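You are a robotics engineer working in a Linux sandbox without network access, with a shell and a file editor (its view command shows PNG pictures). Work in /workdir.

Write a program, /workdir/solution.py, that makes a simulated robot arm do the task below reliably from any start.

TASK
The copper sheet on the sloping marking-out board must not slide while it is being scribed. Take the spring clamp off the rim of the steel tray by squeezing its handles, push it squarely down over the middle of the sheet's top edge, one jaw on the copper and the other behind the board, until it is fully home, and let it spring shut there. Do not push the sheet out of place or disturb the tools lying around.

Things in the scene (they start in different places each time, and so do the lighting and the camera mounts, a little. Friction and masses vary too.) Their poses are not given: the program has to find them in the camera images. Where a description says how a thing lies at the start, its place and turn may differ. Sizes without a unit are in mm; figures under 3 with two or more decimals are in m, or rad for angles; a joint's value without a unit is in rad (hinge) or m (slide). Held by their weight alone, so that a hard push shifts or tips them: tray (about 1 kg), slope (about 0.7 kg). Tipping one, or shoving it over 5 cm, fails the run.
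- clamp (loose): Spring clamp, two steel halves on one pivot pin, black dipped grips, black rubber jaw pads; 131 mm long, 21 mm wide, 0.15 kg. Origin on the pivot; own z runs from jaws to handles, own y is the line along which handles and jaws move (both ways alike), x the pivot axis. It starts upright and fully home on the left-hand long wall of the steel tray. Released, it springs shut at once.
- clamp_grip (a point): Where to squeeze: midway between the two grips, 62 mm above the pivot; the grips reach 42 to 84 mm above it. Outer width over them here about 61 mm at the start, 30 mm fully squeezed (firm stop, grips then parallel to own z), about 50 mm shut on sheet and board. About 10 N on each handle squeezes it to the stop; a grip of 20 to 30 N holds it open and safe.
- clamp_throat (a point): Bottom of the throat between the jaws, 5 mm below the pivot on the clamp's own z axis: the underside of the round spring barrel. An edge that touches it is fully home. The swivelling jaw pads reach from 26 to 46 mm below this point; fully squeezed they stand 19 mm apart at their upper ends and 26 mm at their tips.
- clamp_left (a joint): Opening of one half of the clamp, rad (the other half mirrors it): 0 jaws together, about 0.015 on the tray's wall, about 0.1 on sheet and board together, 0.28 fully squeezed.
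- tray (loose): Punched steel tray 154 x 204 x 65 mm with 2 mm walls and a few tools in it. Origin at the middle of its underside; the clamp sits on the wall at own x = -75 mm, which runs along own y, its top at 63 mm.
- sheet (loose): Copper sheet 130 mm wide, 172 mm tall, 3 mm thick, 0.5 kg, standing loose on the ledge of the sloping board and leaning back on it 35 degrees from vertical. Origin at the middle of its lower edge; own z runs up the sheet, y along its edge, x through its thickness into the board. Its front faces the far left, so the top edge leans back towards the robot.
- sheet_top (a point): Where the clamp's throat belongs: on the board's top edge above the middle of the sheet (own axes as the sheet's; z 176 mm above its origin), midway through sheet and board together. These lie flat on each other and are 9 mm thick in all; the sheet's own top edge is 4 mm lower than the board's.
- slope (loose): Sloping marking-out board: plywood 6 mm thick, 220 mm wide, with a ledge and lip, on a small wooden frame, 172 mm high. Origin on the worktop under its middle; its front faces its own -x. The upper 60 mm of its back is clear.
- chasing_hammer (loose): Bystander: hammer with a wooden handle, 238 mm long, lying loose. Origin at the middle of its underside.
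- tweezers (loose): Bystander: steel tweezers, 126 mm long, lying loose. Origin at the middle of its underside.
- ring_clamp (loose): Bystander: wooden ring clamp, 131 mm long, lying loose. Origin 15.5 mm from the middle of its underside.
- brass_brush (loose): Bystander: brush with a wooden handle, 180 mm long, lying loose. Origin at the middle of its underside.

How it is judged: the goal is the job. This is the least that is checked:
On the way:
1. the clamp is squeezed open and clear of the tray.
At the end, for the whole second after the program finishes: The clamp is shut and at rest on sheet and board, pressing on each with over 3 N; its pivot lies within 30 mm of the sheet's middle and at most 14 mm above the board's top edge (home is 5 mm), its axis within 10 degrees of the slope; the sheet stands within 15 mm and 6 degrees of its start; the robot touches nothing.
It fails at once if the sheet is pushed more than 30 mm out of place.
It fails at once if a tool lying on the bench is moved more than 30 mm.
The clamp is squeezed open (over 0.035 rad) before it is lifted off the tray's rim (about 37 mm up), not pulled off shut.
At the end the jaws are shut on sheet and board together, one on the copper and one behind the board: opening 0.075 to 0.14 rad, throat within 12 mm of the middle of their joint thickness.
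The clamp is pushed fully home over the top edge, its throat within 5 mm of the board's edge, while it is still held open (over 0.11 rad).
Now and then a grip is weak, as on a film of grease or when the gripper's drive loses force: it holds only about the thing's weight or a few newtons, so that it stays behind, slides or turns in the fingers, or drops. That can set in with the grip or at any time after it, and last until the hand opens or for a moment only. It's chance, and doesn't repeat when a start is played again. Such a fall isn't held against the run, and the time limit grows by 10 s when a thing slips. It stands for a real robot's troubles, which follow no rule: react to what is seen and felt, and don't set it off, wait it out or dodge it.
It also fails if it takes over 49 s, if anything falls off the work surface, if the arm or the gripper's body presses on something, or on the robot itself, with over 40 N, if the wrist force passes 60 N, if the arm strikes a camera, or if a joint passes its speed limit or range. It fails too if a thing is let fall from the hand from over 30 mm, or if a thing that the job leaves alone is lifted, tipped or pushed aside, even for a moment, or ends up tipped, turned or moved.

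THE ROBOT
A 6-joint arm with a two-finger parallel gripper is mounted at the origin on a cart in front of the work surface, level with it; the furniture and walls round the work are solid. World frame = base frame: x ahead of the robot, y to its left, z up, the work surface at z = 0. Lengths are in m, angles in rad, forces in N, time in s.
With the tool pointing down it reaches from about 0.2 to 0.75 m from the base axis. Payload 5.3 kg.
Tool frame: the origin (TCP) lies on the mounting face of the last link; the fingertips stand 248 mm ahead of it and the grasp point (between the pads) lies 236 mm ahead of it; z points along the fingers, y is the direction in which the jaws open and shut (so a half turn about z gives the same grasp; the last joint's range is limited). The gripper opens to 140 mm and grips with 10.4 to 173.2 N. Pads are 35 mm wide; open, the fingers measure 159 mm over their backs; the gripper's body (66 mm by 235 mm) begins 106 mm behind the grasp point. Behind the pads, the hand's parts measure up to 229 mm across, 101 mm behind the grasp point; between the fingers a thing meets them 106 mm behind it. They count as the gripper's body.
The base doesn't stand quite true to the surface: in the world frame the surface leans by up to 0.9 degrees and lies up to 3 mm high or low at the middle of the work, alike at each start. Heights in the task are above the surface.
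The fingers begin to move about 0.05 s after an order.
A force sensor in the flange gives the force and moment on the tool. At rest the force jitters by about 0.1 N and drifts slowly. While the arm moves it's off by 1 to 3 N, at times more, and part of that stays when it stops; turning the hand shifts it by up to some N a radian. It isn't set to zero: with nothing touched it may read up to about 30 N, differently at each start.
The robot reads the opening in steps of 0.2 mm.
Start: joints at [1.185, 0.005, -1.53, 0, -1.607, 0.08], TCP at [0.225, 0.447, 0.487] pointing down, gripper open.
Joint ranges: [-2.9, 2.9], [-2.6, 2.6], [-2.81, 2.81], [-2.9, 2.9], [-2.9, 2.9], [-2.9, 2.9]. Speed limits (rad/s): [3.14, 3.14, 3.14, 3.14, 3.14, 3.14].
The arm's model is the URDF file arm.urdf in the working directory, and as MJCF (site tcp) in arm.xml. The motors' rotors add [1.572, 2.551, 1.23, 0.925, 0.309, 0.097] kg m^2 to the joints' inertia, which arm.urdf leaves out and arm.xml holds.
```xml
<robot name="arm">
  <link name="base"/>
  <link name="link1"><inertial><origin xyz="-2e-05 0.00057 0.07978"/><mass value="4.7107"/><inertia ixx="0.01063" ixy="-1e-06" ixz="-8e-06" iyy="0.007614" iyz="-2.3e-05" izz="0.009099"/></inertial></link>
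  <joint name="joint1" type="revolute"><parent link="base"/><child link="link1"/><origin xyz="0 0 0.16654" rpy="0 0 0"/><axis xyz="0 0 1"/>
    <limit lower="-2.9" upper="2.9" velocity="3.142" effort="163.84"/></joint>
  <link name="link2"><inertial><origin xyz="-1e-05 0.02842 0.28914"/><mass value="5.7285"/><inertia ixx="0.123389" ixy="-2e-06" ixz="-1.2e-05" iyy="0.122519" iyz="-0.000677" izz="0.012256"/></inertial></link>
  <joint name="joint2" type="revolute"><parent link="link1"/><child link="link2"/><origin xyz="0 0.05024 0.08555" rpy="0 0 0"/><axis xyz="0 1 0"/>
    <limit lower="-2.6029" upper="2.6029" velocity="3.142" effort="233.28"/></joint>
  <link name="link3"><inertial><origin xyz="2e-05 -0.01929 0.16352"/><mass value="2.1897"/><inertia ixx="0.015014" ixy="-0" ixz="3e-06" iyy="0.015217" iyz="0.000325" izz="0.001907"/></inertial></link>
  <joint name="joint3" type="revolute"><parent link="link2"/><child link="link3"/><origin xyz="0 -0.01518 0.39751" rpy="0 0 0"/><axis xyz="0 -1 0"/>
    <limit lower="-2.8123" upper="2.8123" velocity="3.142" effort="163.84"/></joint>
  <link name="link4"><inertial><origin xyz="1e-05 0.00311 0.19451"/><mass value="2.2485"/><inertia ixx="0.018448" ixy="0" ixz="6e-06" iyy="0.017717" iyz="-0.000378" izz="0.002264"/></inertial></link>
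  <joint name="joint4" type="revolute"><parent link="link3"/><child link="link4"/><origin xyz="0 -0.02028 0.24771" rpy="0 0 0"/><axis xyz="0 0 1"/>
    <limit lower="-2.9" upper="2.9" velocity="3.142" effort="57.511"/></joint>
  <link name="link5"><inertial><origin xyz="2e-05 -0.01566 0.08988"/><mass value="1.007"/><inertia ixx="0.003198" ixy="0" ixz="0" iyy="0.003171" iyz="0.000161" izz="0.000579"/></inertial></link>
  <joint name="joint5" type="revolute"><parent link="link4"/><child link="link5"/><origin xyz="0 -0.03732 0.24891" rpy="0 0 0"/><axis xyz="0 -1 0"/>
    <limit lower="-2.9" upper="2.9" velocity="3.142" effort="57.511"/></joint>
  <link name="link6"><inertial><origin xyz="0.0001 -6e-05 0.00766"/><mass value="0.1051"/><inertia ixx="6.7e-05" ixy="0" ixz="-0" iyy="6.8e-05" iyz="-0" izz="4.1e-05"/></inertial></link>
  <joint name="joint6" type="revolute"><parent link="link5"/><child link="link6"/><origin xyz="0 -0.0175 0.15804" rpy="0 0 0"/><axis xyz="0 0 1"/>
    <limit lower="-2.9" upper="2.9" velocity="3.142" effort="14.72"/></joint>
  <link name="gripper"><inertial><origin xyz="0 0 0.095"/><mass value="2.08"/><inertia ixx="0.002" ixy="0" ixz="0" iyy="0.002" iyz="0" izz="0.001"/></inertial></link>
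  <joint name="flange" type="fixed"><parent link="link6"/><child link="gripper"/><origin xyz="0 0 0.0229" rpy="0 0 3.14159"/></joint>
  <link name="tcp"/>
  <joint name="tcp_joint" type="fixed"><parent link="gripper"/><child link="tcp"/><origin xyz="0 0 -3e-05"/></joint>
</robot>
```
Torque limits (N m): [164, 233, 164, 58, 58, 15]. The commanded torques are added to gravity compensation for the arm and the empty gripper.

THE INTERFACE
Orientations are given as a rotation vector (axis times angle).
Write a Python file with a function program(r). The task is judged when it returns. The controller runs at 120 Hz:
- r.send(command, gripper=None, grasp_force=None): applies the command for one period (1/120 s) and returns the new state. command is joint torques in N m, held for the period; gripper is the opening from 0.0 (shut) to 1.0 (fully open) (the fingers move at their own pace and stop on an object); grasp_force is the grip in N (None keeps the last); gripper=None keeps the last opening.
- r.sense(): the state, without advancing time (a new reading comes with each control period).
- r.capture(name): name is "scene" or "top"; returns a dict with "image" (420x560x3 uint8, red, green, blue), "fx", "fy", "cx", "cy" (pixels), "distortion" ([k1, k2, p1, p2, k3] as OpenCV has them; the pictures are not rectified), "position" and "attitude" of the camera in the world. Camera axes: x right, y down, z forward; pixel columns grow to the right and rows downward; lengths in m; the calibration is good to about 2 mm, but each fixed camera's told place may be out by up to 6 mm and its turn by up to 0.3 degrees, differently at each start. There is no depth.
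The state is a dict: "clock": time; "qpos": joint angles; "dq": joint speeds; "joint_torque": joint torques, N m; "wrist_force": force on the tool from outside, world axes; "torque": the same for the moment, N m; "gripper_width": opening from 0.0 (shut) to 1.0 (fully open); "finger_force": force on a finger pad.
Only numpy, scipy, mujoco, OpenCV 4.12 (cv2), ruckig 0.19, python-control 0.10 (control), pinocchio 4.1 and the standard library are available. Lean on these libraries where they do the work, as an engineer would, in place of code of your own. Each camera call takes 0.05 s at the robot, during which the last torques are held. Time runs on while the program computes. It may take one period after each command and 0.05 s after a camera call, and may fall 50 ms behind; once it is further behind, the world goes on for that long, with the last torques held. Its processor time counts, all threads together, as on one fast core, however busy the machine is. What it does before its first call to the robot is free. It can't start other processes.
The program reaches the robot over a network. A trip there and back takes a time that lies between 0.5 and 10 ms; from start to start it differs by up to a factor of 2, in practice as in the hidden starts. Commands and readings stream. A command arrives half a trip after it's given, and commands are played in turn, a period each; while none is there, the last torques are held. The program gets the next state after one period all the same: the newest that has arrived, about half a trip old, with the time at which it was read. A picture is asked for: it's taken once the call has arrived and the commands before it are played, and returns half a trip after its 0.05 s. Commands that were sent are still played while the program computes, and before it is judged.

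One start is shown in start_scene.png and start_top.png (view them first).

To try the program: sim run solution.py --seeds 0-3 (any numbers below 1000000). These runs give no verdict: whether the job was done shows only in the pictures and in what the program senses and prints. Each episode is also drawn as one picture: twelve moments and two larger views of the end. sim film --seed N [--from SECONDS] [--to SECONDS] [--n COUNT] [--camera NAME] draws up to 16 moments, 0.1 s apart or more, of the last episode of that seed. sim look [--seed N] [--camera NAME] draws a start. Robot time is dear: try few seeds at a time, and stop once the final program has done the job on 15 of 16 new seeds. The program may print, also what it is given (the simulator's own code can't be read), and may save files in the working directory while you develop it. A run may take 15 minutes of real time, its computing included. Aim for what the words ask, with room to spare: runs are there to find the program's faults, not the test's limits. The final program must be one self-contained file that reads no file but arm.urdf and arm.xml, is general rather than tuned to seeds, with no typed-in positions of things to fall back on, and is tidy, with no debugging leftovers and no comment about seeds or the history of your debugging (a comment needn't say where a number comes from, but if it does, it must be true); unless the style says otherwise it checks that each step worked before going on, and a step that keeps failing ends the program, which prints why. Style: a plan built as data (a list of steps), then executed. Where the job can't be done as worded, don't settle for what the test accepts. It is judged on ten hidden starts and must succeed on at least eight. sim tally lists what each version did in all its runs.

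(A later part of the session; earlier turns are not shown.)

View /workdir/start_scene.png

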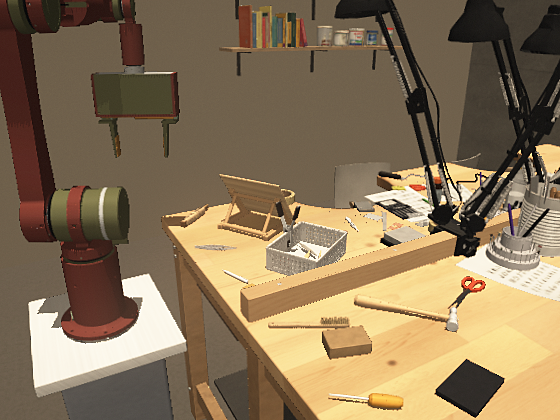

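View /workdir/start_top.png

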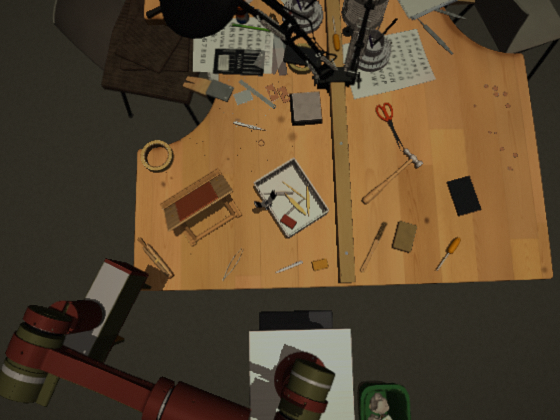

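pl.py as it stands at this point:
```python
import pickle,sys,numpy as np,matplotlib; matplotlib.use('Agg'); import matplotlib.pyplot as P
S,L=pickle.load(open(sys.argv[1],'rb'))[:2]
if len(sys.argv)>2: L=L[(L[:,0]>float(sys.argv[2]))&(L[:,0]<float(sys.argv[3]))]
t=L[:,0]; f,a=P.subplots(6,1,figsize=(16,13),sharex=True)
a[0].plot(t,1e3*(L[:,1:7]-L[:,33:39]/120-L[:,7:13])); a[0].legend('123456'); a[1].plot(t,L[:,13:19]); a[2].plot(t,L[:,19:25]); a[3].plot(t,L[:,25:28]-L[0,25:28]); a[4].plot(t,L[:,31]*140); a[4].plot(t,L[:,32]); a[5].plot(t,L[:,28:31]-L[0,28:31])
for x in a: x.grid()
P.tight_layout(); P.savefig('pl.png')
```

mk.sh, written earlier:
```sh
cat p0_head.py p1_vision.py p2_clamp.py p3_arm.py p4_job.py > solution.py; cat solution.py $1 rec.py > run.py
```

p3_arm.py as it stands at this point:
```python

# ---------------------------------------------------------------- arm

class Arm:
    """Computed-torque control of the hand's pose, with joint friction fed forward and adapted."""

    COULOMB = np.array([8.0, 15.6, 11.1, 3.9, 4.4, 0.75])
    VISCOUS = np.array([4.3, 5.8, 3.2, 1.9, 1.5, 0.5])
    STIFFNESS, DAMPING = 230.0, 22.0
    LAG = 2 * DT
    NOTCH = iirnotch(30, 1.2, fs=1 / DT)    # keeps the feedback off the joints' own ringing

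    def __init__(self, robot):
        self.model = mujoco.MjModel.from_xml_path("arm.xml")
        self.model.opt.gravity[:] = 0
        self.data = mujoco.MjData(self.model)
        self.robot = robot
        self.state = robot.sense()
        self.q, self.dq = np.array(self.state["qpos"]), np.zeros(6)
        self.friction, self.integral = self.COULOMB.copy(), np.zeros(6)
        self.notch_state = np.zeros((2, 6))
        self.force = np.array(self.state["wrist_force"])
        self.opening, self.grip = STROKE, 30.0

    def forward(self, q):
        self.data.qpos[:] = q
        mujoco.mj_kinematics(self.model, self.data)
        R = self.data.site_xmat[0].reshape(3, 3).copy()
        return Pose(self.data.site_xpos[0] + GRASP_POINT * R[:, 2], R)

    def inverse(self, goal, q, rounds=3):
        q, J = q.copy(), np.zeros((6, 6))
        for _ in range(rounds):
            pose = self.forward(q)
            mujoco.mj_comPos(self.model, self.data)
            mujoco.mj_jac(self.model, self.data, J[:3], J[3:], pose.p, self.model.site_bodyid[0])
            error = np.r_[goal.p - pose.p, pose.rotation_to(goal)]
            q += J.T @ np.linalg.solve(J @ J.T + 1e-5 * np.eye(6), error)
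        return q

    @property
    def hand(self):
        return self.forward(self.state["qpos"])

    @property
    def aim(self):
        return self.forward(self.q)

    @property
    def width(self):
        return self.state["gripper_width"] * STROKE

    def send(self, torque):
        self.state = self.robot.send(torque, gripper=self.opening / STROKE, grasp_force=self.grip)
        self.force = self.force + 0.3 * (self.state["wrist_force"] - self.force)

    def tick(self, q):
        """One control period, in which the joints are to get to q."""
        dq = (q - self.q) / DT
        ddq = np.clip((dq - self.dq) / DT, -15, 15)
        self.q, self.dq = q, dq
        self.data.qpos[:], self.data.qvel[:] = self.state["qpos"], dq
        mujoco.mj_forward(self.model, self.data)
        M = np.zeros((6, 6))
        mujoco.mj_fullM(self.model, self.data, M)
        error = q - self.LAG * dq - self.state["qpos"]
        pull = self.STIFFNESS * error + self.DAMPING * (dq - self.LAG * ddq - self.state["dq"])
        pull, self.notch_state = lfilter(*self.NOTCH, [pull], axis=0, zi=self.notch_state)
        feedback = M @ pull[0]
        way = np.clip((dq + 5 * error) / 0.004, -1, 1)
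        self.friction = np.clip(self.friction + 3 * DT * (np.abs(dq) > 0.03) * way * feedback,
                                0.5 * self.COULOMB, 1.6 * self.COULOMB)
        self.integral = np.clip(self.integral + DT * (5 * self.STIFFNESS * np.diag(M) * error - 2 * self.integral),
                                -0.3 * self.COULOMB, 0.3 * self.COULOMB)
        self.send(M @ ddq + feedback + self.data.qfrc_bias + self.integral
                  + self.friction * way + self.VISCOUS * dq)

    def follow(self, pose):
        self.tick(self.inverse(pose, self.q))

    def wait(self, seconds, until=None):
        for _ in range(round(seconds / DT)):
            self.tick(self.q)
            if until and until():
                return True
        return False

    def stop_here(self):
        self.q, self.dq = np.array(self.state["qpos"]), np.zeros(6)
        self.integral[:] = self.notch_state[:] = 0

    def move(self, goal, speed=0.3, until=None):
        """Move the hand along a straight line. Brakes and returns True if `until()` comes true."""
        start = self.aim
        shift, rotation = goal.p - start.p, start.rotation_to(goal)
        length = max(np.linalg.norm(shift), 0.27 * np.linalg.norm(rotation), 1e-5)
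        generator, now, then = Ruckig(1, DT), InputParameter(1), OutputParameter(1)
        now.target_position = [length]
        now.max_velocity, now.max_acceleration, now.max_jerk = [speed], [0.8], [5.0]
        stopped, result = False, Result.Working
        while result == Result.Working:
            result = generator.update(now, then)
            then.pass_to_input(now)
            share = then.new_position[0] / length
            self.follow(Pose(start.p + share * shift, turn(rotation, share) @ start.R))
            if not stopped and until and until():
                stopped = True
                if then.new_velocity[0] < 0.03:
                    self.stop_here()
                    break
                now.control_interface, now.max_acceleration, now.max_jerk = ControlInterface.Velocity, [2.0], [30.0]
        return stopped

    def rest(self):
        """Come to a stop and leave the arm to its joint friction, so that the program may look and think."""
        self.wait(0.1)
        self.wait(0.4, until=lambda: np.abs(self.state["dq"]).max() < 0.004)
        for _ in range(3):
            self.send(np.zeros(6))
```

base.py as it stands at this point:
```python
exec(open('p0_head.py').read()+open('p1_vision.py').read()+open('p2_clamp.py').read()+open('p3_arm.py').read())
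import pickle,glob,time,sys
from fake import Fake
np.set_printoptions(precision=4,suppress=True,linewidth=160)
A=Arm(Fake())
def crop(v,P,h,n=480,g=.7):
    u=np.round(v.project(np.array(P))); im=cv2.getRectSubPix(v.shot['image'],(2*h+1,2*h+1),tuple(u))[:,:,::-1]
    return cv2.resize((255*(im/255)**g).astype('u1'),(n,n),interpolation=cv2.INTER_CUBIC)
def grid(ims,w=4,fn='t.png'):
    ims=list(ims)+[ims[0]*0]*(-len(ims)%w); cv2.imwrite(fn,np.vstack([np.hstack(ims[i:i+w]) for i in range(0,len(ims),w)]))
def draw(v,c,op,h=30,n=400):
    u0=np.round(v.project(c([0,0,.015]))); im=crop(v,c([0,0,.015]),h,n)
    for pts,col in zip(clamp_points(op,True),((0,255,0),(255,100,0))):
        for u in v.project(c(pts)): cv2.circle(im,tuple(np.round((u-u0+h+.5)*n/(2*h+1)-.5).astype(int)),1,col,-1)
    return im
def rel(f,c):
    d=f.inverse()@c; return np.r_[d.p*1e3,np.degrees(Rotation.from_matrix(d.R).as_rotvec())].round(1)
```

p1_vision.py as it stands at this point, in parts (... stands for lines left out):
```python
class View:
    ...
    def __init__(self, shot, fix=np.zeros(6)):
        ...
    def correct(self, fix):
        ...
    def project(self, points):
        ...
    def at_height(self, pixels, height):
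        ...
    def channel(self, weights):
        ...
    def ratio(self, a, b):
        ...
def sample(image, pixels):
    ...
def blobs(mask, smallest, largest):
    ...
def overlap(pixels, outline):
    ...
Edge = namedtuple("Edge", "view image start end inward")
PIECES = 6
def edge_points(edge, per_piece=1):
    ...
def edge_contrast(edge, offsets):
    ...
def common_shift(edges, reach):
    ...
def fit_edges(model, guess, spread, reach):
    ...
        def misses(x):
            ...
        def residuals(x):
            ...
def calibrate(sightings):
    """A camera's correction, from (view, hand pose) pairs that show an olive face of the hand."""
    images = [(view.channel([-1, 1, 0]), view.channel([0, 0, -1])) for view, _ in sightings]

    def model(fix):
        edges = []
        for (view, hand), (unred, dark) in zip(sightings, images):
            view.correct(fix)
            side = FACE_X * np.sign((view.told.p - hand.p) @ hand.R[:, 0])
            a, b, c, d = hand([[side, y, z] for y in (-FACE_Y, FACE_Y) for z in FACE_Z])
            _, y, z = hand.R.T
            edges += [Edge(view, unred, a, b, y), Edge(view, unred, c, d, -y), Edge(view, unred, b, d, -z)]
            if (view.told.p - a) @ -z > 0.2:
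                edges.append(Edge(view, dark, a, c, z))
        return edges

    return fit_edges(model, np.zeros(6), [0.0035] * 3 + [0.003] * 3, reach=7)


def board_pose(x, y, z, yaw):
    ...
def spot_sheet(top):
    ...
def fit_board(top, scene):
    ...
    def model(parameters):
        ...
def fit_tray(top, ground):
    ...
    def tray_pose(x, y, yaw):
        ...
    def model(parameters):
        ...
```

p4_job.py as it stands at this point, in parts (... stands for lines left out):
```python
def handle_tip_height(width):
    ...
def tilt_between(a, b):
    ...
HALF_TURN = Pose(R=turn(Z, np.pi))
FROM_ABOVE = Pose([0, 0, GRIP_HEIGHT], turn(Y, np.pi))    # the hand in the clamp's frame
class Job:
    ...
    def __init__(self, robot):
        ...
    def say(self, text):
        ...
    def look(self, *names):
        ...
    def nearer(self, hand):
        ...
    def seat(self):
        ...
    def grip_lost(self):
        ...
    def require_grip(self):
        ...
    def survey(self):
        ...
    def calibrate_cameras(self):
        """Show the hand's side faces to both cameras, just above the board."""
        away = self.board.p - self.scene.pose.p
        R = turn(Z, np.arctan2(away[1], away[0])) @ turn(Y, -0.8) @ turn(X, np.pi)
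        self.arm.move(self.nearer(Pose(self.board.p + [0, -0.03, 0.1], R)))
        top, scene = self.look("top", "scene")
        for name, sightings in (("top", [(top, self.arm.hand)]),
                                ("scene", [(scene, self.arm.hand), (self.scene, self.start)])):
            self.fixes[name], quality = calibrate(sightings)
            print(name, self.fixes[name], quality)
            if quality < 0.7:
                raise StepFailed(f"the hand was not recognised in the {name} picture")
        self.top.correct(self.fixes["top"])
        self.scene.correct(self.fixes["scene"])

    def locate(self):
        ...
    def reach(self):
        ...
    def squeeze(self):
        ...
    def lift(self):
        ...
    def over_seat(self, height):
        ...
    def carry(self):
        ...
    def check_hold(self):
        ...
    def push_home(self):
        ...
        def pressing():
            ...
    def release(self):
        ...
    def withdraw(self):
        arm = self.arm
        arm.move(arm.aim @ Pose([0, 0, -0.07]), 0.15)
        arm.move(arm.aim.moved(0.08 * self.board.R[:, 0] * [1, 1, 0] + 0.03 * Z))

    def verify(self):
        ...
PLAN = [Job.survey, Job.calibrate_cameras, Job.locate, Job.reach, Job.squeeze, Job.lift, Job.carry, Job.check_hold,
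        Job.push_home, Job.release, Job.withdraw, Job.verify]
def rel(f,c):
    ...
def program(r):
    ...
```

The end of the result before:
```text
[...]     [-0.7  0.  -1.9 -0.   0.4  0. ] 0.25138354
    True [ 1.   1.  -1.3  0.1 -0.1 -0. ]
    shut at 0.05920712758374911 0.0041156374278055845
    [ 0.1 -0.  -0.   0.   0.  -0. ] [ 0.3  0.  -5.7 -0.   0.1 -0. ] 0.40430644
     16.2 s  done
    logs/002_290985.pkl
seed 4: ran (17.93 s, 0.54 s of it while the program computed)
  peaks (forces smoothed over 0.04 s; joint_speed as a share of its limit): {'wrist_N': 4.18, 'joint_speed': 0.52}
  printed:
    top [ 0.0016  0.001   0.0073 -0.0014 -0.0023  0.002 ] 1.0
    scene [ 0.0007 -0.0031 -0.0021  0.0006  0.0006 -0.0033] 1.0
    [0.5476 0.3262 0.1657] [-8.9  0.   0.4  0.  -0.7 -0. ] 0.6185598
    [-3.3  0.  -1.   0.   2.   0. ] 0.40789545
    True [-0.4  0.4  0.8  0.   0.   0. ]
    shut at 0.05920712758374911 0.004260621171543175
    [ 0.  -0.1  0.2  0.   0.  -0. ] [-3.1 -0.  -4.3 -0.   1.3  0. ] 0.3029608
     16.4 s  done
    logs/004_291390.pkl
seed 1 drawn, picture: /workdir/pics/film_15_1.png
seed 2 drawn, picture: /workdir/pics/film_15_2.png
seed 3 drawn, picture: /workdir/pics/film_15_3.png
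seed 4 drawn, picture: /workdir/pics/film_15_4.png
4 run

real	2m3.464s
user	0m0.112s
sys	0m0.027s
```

```bash
cd /workdir; python pl.py logs/002* 4 16; python - <<'E'
exec(open('base.py').read())
ims=[]
for f in sorted(glob.glob('logs/00[1-4]*')):
    S,L=pickle.load(open(f,'rb')); ims.append(crop(View(S[2]['shot']),A.forward(S[2]['q'])([0,0,-.15]),70))
    P=A.forward(S[4]['q'])([0,0,.05]); ims.append(crop(View(S[4]['shot']),P,35)); P=A.forward(S[4]['q'])([0,0,.12])
    ims+=[crop(View(S[5]['shot']),P,40),crop(View(S[6]['shot']),P,40)]
grid(ims)
E
```

View /workdir/t.png

View /workdir/pl.png

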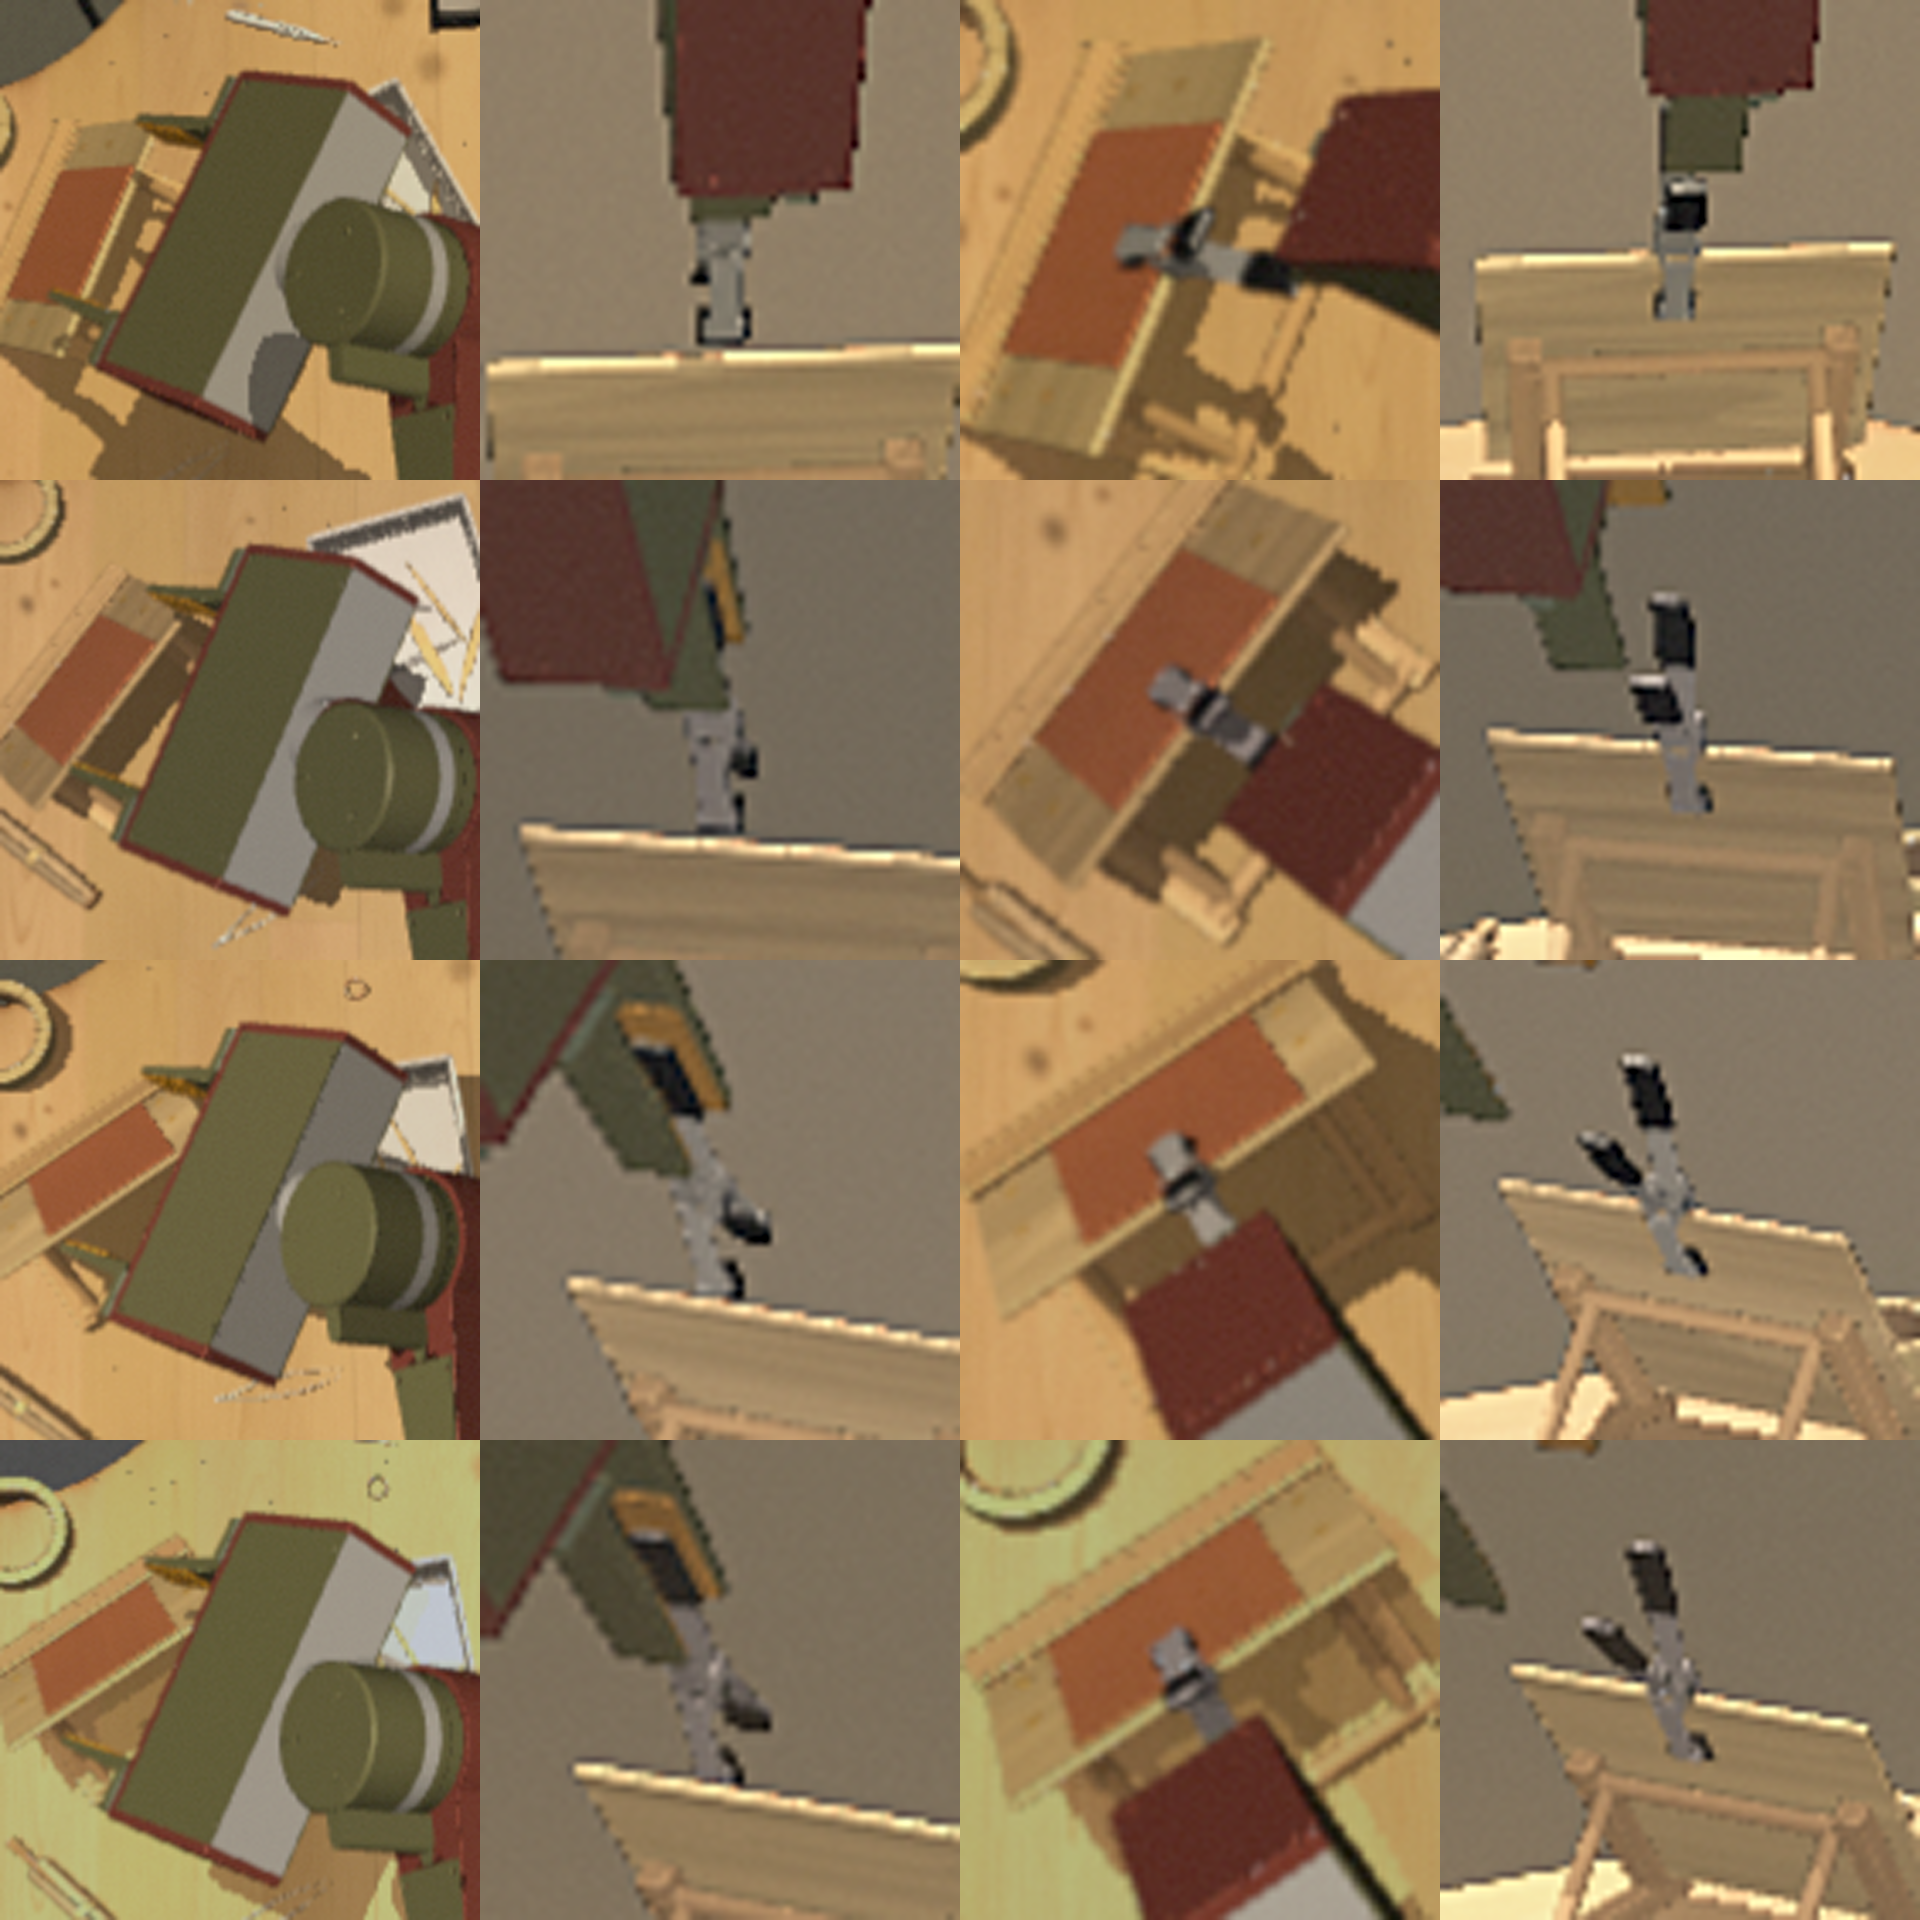

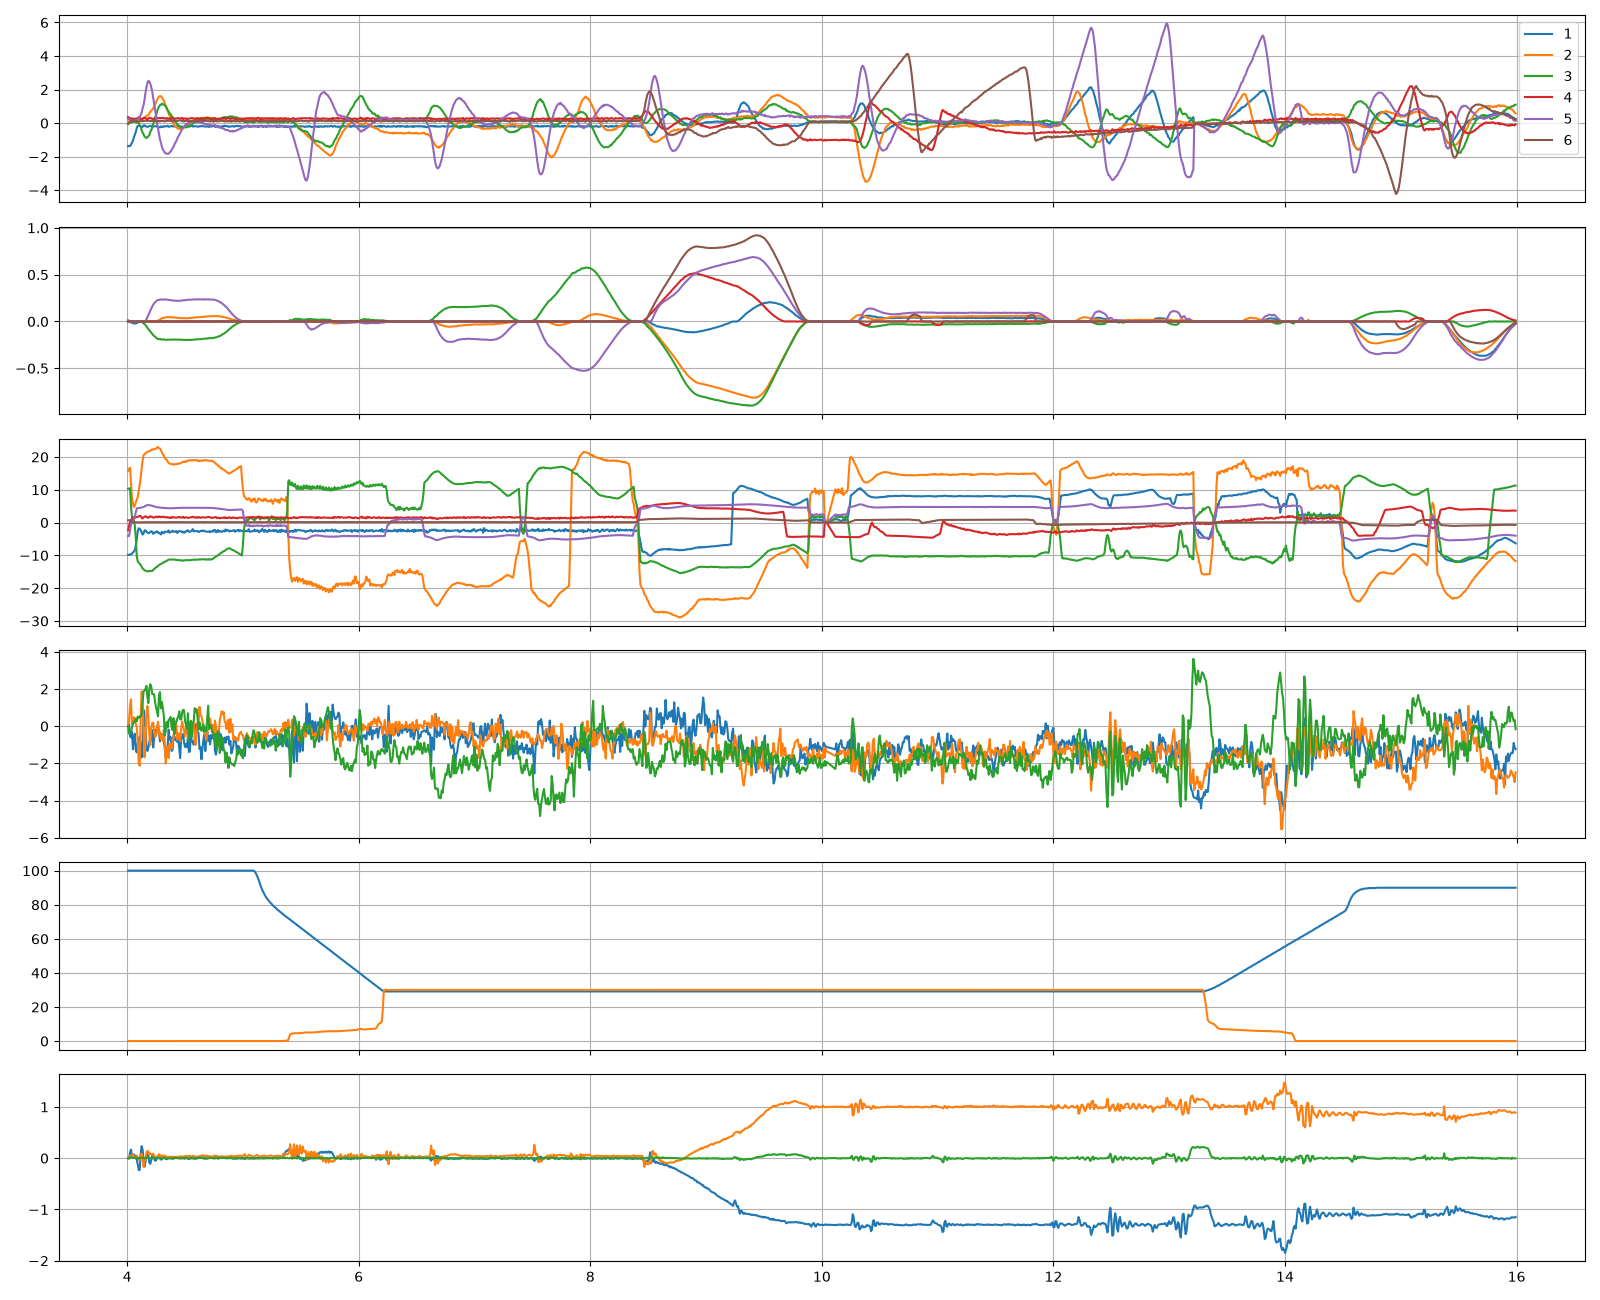

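```bash
cd /workdir; python - <<'E'
def sub(f,a,b):
    s=open(f).read(); assert s.count(a)==1,(f,a,s.count(a)); open(f,'w').write(s.replace(a,b))
sub('p3_arm.py','''                  + self.friction * way + self.VISCOUS * dq)''','''                  + self.friction * (way + sticking) + self.VISCOUS * dq)''')
sub('p3_arm.py','''        self.friction = np.clip(''','''        sticking = self.STICTION * np.clip(dq / 0.004, -1, 1) * np.exp(-(self.state["dq"] / self.VS) ** 2)
        self.friction = np.clip(''')
sub('p3_arm.py','''    LAG = 2 * DT
''','''    STICTION = 0.15
    VS = 0.02
    LAG = 2 * DT
''')
E
cat > tune2.py <<'E'
exec(open('base.py').read())
S,L=pickle.load(open(glob.glob('logs/002*')[0],'rb')); q0=S[4]['q']
import matplotlib; matplotlib.use('Agg'); import matplotlib.pyplot as P
from scipy.signal import savgol_filter as sg
m=A.model; d=A.data; f,ax=P.subplots(2,3,figsize=(16,9))
for fn in glob.glob('logs/00[1-4]*'):
    S,L=pickle.load(open(fn,'rb'))
    V=sg(L[:,13:19],7,2,axis=0); AA=sg(L[:,13:19],7,2,deriv=1,delta=DT,axis=0); F=[]
    for i in range(len(L)):
        d.qpos[:]=L[i,7:13]; d.qvel[:]=V[i]; d.qacc[:]=AA[i]; mujoco.mj_inverse(m,d); F.append(L[max(i-1,0),19:25]-d.qfrc_inverse)
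    F=np.array(F); k=(L[:,0]>10)&(L[:,0]<14.4); print(L[-1,39:45])
    for j,x in enumerate(ax.flat): x.scatter(abs(V[k,j]),abs(F[k,j])/Arm.COULOMB[j],s=4); x.set_xlim(-.003,.12); x.set_ylim(.7,1.35); x.grid(True)
P.tight_layout(); P.savefig('fr.png')
for st,vs in((0,.02),(.1,.02),(.15,.02),(.15,.01),(.2,.01),(.2,.02)):
  out=[]
  for dl,fs in((.008,1),(.018,1),(.018,.93),(.018,1.07)):
    Arm.STICTION=st; Arm.VS=vs; fk=Fake(dl,fs); fk.d.qpos[:]=q0; a=Arm(fk); E=[]
    def w(): E.append(np.linalg.norm(a.hand.p-a.aim.p))
    a.move(a.aim@Pose([0,0,.06]),.04,w); e1=max(E); E.clear(); a.move(a.aim@Pose([0,0,.02]),.01,w); out+=[e1,max(E)]
  print(st,vs,(np.array(out)*1e3).round(1))
E
python tune2.py
```

View /workdir/fr.png

```text
[ 7.882  14.6957 10.9331  3.7967  4.5002  0.767 ]
[ 7.908  14.7091 10.6948  3.76    4.4143  0.7607]
[ 7.8664 14.4916 10.9706  3.7969  4.4947  0.7668]
[ 7.9698 16.7981 10.268   3.8921  4.2088  0.7552]
0 0.02 [1.7 1.5 2.  2.3 1.3 2.  2.8 2.6]
0.1 0.02 [0.8 0.7 1.  1.  0.8 0.7 1.8 1.2]
0.15 0.02 [0.5 0.5 0.7 0.6 0.8 0.5 1.4 0.7]
0.15 0.01 [0.8 0.7 0.9 0.7 0.9 0.6 1.4 0.8]
0.2 0.01 [0.7 0.5 0.8 0.6 0.8 0.4 1.1 0.7]
0.2 0.02 [0.5 0.4 0.7 0.7 1.  0.6 1.  0.7]
```

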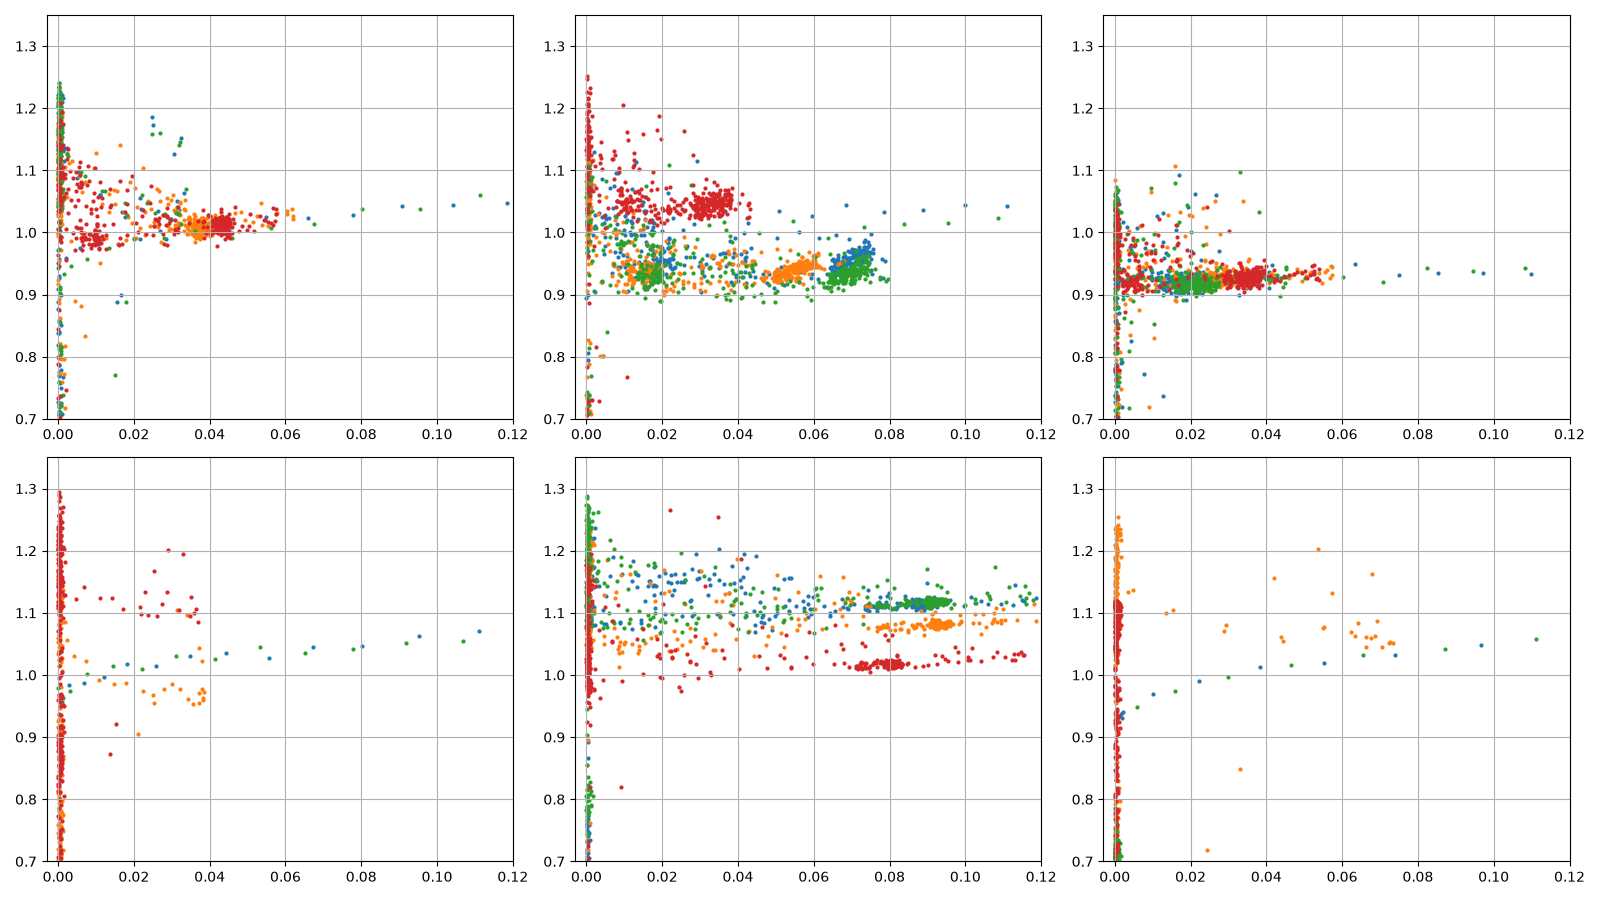

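```bash
cd /workdir; cat > ed.py <<'E'
def sub(f,a,b):
    s=open(f).read(); assert s.count(a)==1,(f,a,s.count(a)); open(f,'w').write(s.replace(a,b))
E
python - <<'E'
from ed import sub
sub('p3_arm.py','''    STICTION = 0.15
    VS = 0.02
''','''    STICTION = 0.18                         # breakaway friction beyond COULOMB, as a share of it
''')
sub('p3_arm.py','self.VS','0.005')
sub('p1_vision.py','view.channel([0, 0, -1]))','view.channel([0, 1, -1.1]))')
sub('p1_vision.py','(unred, dark)','(unred, ungrey)')
sub('p1_vision.py','Edge(view, dark,','Edge(view, ungrey,')
sub('p4_job.py','turn(Y, -0.8)','turn(Y, -0.9)')
sub('p4_job.py','''        arm.move(arm.aim.moved(0.08 * self.board.R[:, 0] * [1, 1, 0] + 0.03 * Z))''','''        arm.move(self.nearer(self.start.moved(0.06 * Z)))''')
E
sh mk.sh; time sim run run.py --seeds 5-12 | grep -v -e drawn -e printed
```

```text
seed 5: ran (18.62 s, 0.57 s of it while the program computed)
  peaks (forces smoothed over 0.04 s; joint_speed as a share of its limit): {'wrist_N': 4.05, 'joint_speed': 0.67}
    top [-0.0006  0.0014  0.0068 -0.0007 -0.0004  0.0015] 1.0
    scene [-0.0017 -0.004  -0.0018  0.0031  0.0023 -0.0015] 1.0
    [0.4821 0.3562 0.1664] [-3.6 -0.   0.7  0.  -0.1 -0. ] 0.54596287
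    [ 1.3  0.  -0.   0.   1.6  0. ] 0.32046455
    True [ 0.3 -0.2  1.6 -0.   0.   0. ]
    shut at 0.05920712758374911 0.00419573766219646
    [-0.   0.1  0.  -0.1  0.   0.1] [ 1.1  0.  -5.4 -0.   1.4  0. ] 0.47496364
     17.1 s  done
    logs/006_266101.pkl
seed 6: ran (19.01 s, 0.8 s of it while the program computed)
  peaks (forces smoothed over 0.04 s; joint_speed as a share of its limit): {'wrist_N': 4.23, 'joint_speed': 0.66}
    top [-0.0002  0.002   0.0034 -0.0004  0.0001 -0.0002] 1.0
    scene [-0.0015 -0.0047 -0.0044  0.0016  0.0044 -0.0021] 1.0
    [0.5022 0.354  0.1661] [-56.3  -0.    0.7   0.   -1.    0. ] 0.41983187
    [-3.3  0.  -1.8 -0.   1.4 -0. ] 0.31589705
    True [ 0.5 -0.3  0.2 -0.  -0.   0. ]
    shut at 0.05920712758374911 0.004468216285435821
    [ 0.1 -0.1 -0.2  0.  -0.  -0. ] [-1.5 -0.  -3.9  0.   0.5  0. ] 0.3634161
     17.4 s  done
    logs/007_273890.pkl
seed 7: ran (18.69 s, 0.53 s of it while the program computed)
  peaks (forces smoothed over 0.04 s; joint_speed as a share of its limit): {'wrist_N': 3.98, 'joint_speed': 0.72}
    top [-0.      0.0016  0.0044 -0.0008  0.0002  0.0002] 1.0
    scene [-0.0019 -0.0053 -0.0014  0.0013  0.0005 -0.0004] 1.0
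    [0.4528 0.3333 0.1665] [-29.2   0.   -2.2   0.   -0.1   0. ] 0.51478976
    [-4.4  0.  -0.4  0.   2.2  0. ] 0.29691344
    True [-0.3 -0.1 -0.3 -0.   0.   0.1]
    shut at 0.05920712758374911 0.004339000209952859
    [-0.1  0.2 -0.  -0.1  0.   0.1] [-4.8  0.  -2.7  0.   2.1  0. ] 0.46967962
     17.2 s  done
    logs/005_290521.pkl
seed 8: ran (19.16 s, 0.72 s of it while the program computed)
  peaks (forces smoothed over 0.04 s; joint_speed as a share of its limit): {'wrist_N': 4.02, 'joint_speed': 0.84}
    top [-0.0001  0.0028  0.0038 -0.0002  0.      0.0011] 1.0
    scene [-0.0048 -0.0056 -0.0025  0.0048  0.004  -0.001 ] 0.9523809523809523
    [0.4406 0.2743 0.1672] [-35.2   0.   -1.7  -0.   -0.4  -0. ] 0.53156006
    [-1.4 -0.  -3.3  0.   2.5 -0. ] 0.16802303
    True [-0.1 -0.  -0.2 -0.   0.   0. ]
    shut at 0.05920712758374911 0.004236192722887201
    [-0.2  0.1 -0.4 -0.   0.   0. ] [-1.5  0.  -3.3  0.   0.   0. ] 0.49263114
     17.6 s  done
    logs/008_264893.pkl
seed 9: ran (18.91 s, 0.51 s of it while the program computed)
  peaks (forces smoothed over 0.04 s; joint_speed as a share of its limit): {'wrist_N': 4.09, 'joint_speed': 0.76}
    top [-0.0048 -0.0002  0.0046 -0.0019  0.0026  0.0017] 1.0
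    scene [ 0.0001 -0.0039 -0.0049 -0.0009  0.0022 -0.0025] 1.0
    [0.5355 0.3157 0.1661] [-56.2  -0.    0.8   0.   -0.5  -0. ] 0.5474568
    [-0.4  0.  -7.8 -0.   2.5 -0. ] 0.22614405
    True [ 0.2 -0.5  0.1 -0.1 -0.   0.1]
    shut at 0.05920712758374911 0.004249181822045231
    [ 0.1 -0.   0.1  0.  -0.  -0.1] [ 0.   0.  -2.5  0.  -0.2 -0. ] 0.44160926
     17.3 s  done
    logs/011_263676.pkl
seed 10: ran (18.75 s, 0.53 s of it while the program computed)
  peaks (forces smoothed over 0.04 s; joint_speed as a share of its limit): {'wrist_N': 4.18, 'joint_speed': 0.58}
    top [-0.0009  0.0008  0.0055 -0.0011 -0.      0.0012] 0.9166666666666666
    scene [-0.0029 -0.0057 -0.0045 -0.0007  0.0031  0.0004] 0.9761904761904762
    [0.5318 0.3626 0.1658] [ 7.9  0.  -0.8  0.   0.2  0. ] 0.5354998
    [-2.4  0.   0.1 -0.   1.9  0. ] 0.37423903
    True [-0.3  0.   0.5 -0.   0.  -0. ]
    shut at 0.05920712758374911 0.004220481228428751
    [ 0.2 -0.1  0.  -0.  -0.   0. ] [-3.8  0.  -1.8 -0.   1.9 -0. ] 0.43651712
     17.2 s  done
    logs/009_278748.pkl
seed 11: ran (18.75 s, 0.59 s of it while the program computed)
  peaks (forces smoothed over 0.04 s; joint_speed as a share of its limit): {'wrist_N': 4.82, 'joint_speed': 0.67}
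    top [ 0.0031  0.0013  0.006  -0.0005 -0.0029  0.0001] 1.0
    scene [ 0.0001 -0.0037 -0.0008  0.0029  0.001  -0.0033] 1.0
    [0.4858 0.3352 0.166 ] [17.1  0.  -0.2 -0.  -0.6 -0. ] 0.678151
    [-3.5  0.  -0.6  0.   1.6 -0. ] 0.49515194
    True [-0.1 -0.2  0.  -0.   0.   0. ]
    shut at 0.05920712758374911 0.004367118282498502
    [ 0.2 -0.  -0.   0.  -0.  -0. ] [-2.4  0.  -1.8 -0.   1.5  0. ] 0.6257381
     17.2 s  done
    logs/010_266741.pkl
seed 12: ran (19.18 s, 0.64 s of it while the program computed)
  peaks (forces smoothed over 0.04 s; joint_speed as a share of its limit): {'wrist_N': 4.06, 'joint_speed': 0.74}
    top [-0.0004  0.0002  0.0046 -0.0023 -0.0004  0.0014] 1.0
    scene [-0.0019 -0.0039 -0.0011  0.0046  0.0029 -0.0008] 1.0
    [0.5549 0.2325 0.166 ] [-46.    0.    0.8   0.   -1.5   0. ] 0.37500384
    [-2.7 -0.  -0.5  0.   1.9 -0. ] 0.27547985
    True [-0.3 -0.1  1.  -0.   0.   0.1]
    shut at 0.05920712758374911 0.0043384594896573574
    [-0.1 -0.   0.1 -0.   0.   0. ] [-1.5  0.  -3.4 -0.  -0.3  0. ] 0.48068148
     17.6 s  done
    logs/012_270719.pkl
8 run

real	4m14.275s
user	0m0.086s
sys	0m0.020s
```

```bash
cd /workdir; cat >> base.py <<'E'
def load(fn):
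    S,L=pickle.load(open(fn,'rb')); H=[A.forward(s['q']) for s in S]
    ft,q1=calibrate([(View(S[2]['shot']),H[2])]); fs,q2=calibrate([(View(S[3]['shot']),H[3]),(View(S[1]['shot']),H[1])])
    return S,L,H,[View(s['shot'],ft if s['name']=='top' else fs) for s in S],ft,fs
E
cat > t3.py <<'E'
exec(open('base.py').read())
fs=sorted(glob.glob('logs/*'))[1:]
for FACE_Y,FACE_Z in((.1105,(-.2355,-.1215)),(.110,(-.2355,-.1215)),(.1097,(-.235,-.1215))):
    F=np.array([np.r_[load(f)[-2:]] for f in fs]); print(FACE_Y,F.mean(0),F.std(0))
FACE_Y,FACE_Z=.110,(-.2355,-.1215)
ims=[]
for f in fs:
    S,L,H,V,_,_=load(f); b=fit_board(V[0],V[1]); tr=fit_tray(V[0],b.p[2]-BOARD_HEIGHT)
    rim=tr@Pose([WALL_X,0,WALL_TOP+THROAT],turn(Z,np.pi/2)); seat=b@Pose([0,0,THROAT],turn(Z,np.pi/2)); o=[]
    for vs in(V[:2],V[-2:]):
        F=ClampFinder(vs)
        for fr,op in((rim,ON_WALL),(seat,ON_BOARD)):
            c,s=F.in_plane(fr,np.arange(-.09,.091,.006),np.arange(0,.04,.01),np.arange(-.6,.61,.15),op,False)
            o+=[s,2*F.scores(c.p[None],c.R[None],clamp_points(op,False)[:1])[0]]
    F=ClampFinder([V[4]],H[4],.03); ex=H[4]@Pose([0,0,.056],turn(Y,np.pi)); sh=np.arange(-.04,.041,.008)
    c,s=F.in_plane(ex,sh,sh,np.arange(-.9,.91,.15),OPEN,True)
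    print(np.round(o,2),rel(ex,c),round(s,2),round(F.scores(ex.p[None],ex.R[None],clamp_points(OPEN,True))[0],2))
    if len(ims)<4:
        lv=Pose(b.p*[1,1,0]+[0,0,b.p[2]-BOARD_HEIGHT],b.R@turn(Y,-LEAN))
        U,W=np.meshgrid(np.arange(-140,140,.5),np.arange(-160,100,.5)); P=np.stack([W,U,0*U+12],-1)
        im=cv2.remap(V[0].shot['image'][:,:,::-1],V[0].project(lv(P/1e3)).astype('f4'),None,cv2.INTER_CUBIC); im=(255*(im/255)**.7).astype('u1'); im[::40,::4]=255; im[::4,::40]=255; ims.append(im)
grid(ims,2)
E
python t3.py
```

View /workdir/t.png

```text
0.1105 [-0.0004  0.0011  0.0048 -0.0011 -0.0002  0.001  -0.0014 -0.0043 -0.0025  0.0019  0.0022 -0.0016] [0.002  0.0013 0.0013 0.001  0.0015 0.0007 0.0015 0.0013 0.0014 0.0019 0.0012 0.0012]
0.11 [ 0.0002  0.0013  0.0023 -0.001  -0.0001  0.0008 -0.0005 -0.0026 -0.0029  0.0019  0.002  -0.0013] [0.0019 0.0013 0.0017 0.001  0.0016 0.0008 0.0016 0.0012 0.0014 0.0019 0.0013 0.0012]
0.1097 [ 0.0008  0.0017  0.0004 -0.001   0.      0.0006  0.0004 -0.0016 -0.0032  0.002   0.0019 -0.0008] [0.0019 0.0013 0.0018 0.001  0.0016 0.0007 0.0016 0.0012 0.0013 0.002  0.0013 0.0013]
[ 0.61  0.6  -0.96 -0.99  0.16 -0.22  0.51  0.59] [ 1.   0.  -3.8 -0.   1.3  0. ] 0.23 0.22
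[ 0.64  0.65 -0.93 -0.93 -0.34 -0.71  0.4   0.39] [ 0.9  0.  -1.5 -0.  -0.4  0. ] 0.25 0.24
[ 0.67  0.72 -0.87 -0.75 -0.33 -0.74  0.42  0.29] [ 4.5  0.  -0.1  0.  -1.8 -0. ] 0.4 0.3
[ 0.61  0.56 -0.96 -0.96 -0.36 -0.79  0.3   0.18] [ 3.5  0.  -0.7  0.  -2.1  0. ] 0.4 0.34
[ 0.51  0.61 -0.9  -0.88 -0.38 -0.72  0.47  0.69] [ 4.4  0.   0.1  0.  -2.2  0. ] 0.3 0.21
[ 0.54  0.51 -0.92 -0.92 -0.31 -0.73  0.47  0.57] [-1.1  0.   0.4 -0.  -1.6 -0. ] 0.32 0.31
[ 0.42  0.21 -0.96 -0.98 -0.28 -0.79  0.36  0.28] [ 3.3  0.  -1.3 -0.  -1.5  0. ] 0.31 0.23
[ 0.53  0.4  -0.98 -0.99 -0.43 -0.8   0.49  0.59] [ 1.2  0.  -2.9  0.  -3.5 -0. ] 0.17 0.13
[ 0.53  0.31 -0.97 -0.95 -0.37 -0.79  0.43  0.3 ] [ 2.4  0.   0.6 -0.  -1.8  0. ] 0.37 0.34
[ 0.68  0.67 -0.79 -0.68 -0.29 -0.79  0.62  0.64] [ 3.6  0.  -0.4  0.  -1.5 -0. ] 0.51 0.44
[ 0.55  0.58 -0.95 -0.96 -0.32 -0.8   0.44  0.63] [ 0.6  0.  -7.2 -0.  -2.3  0. ] 0.22 0.21
[ 0.38  0.29 -0.91 -0.88 -0.3  -0.78  0.48  0.62] [ 2.8  0.  -0.3  0.  -1.7  0. ] 0.28 0.24
```

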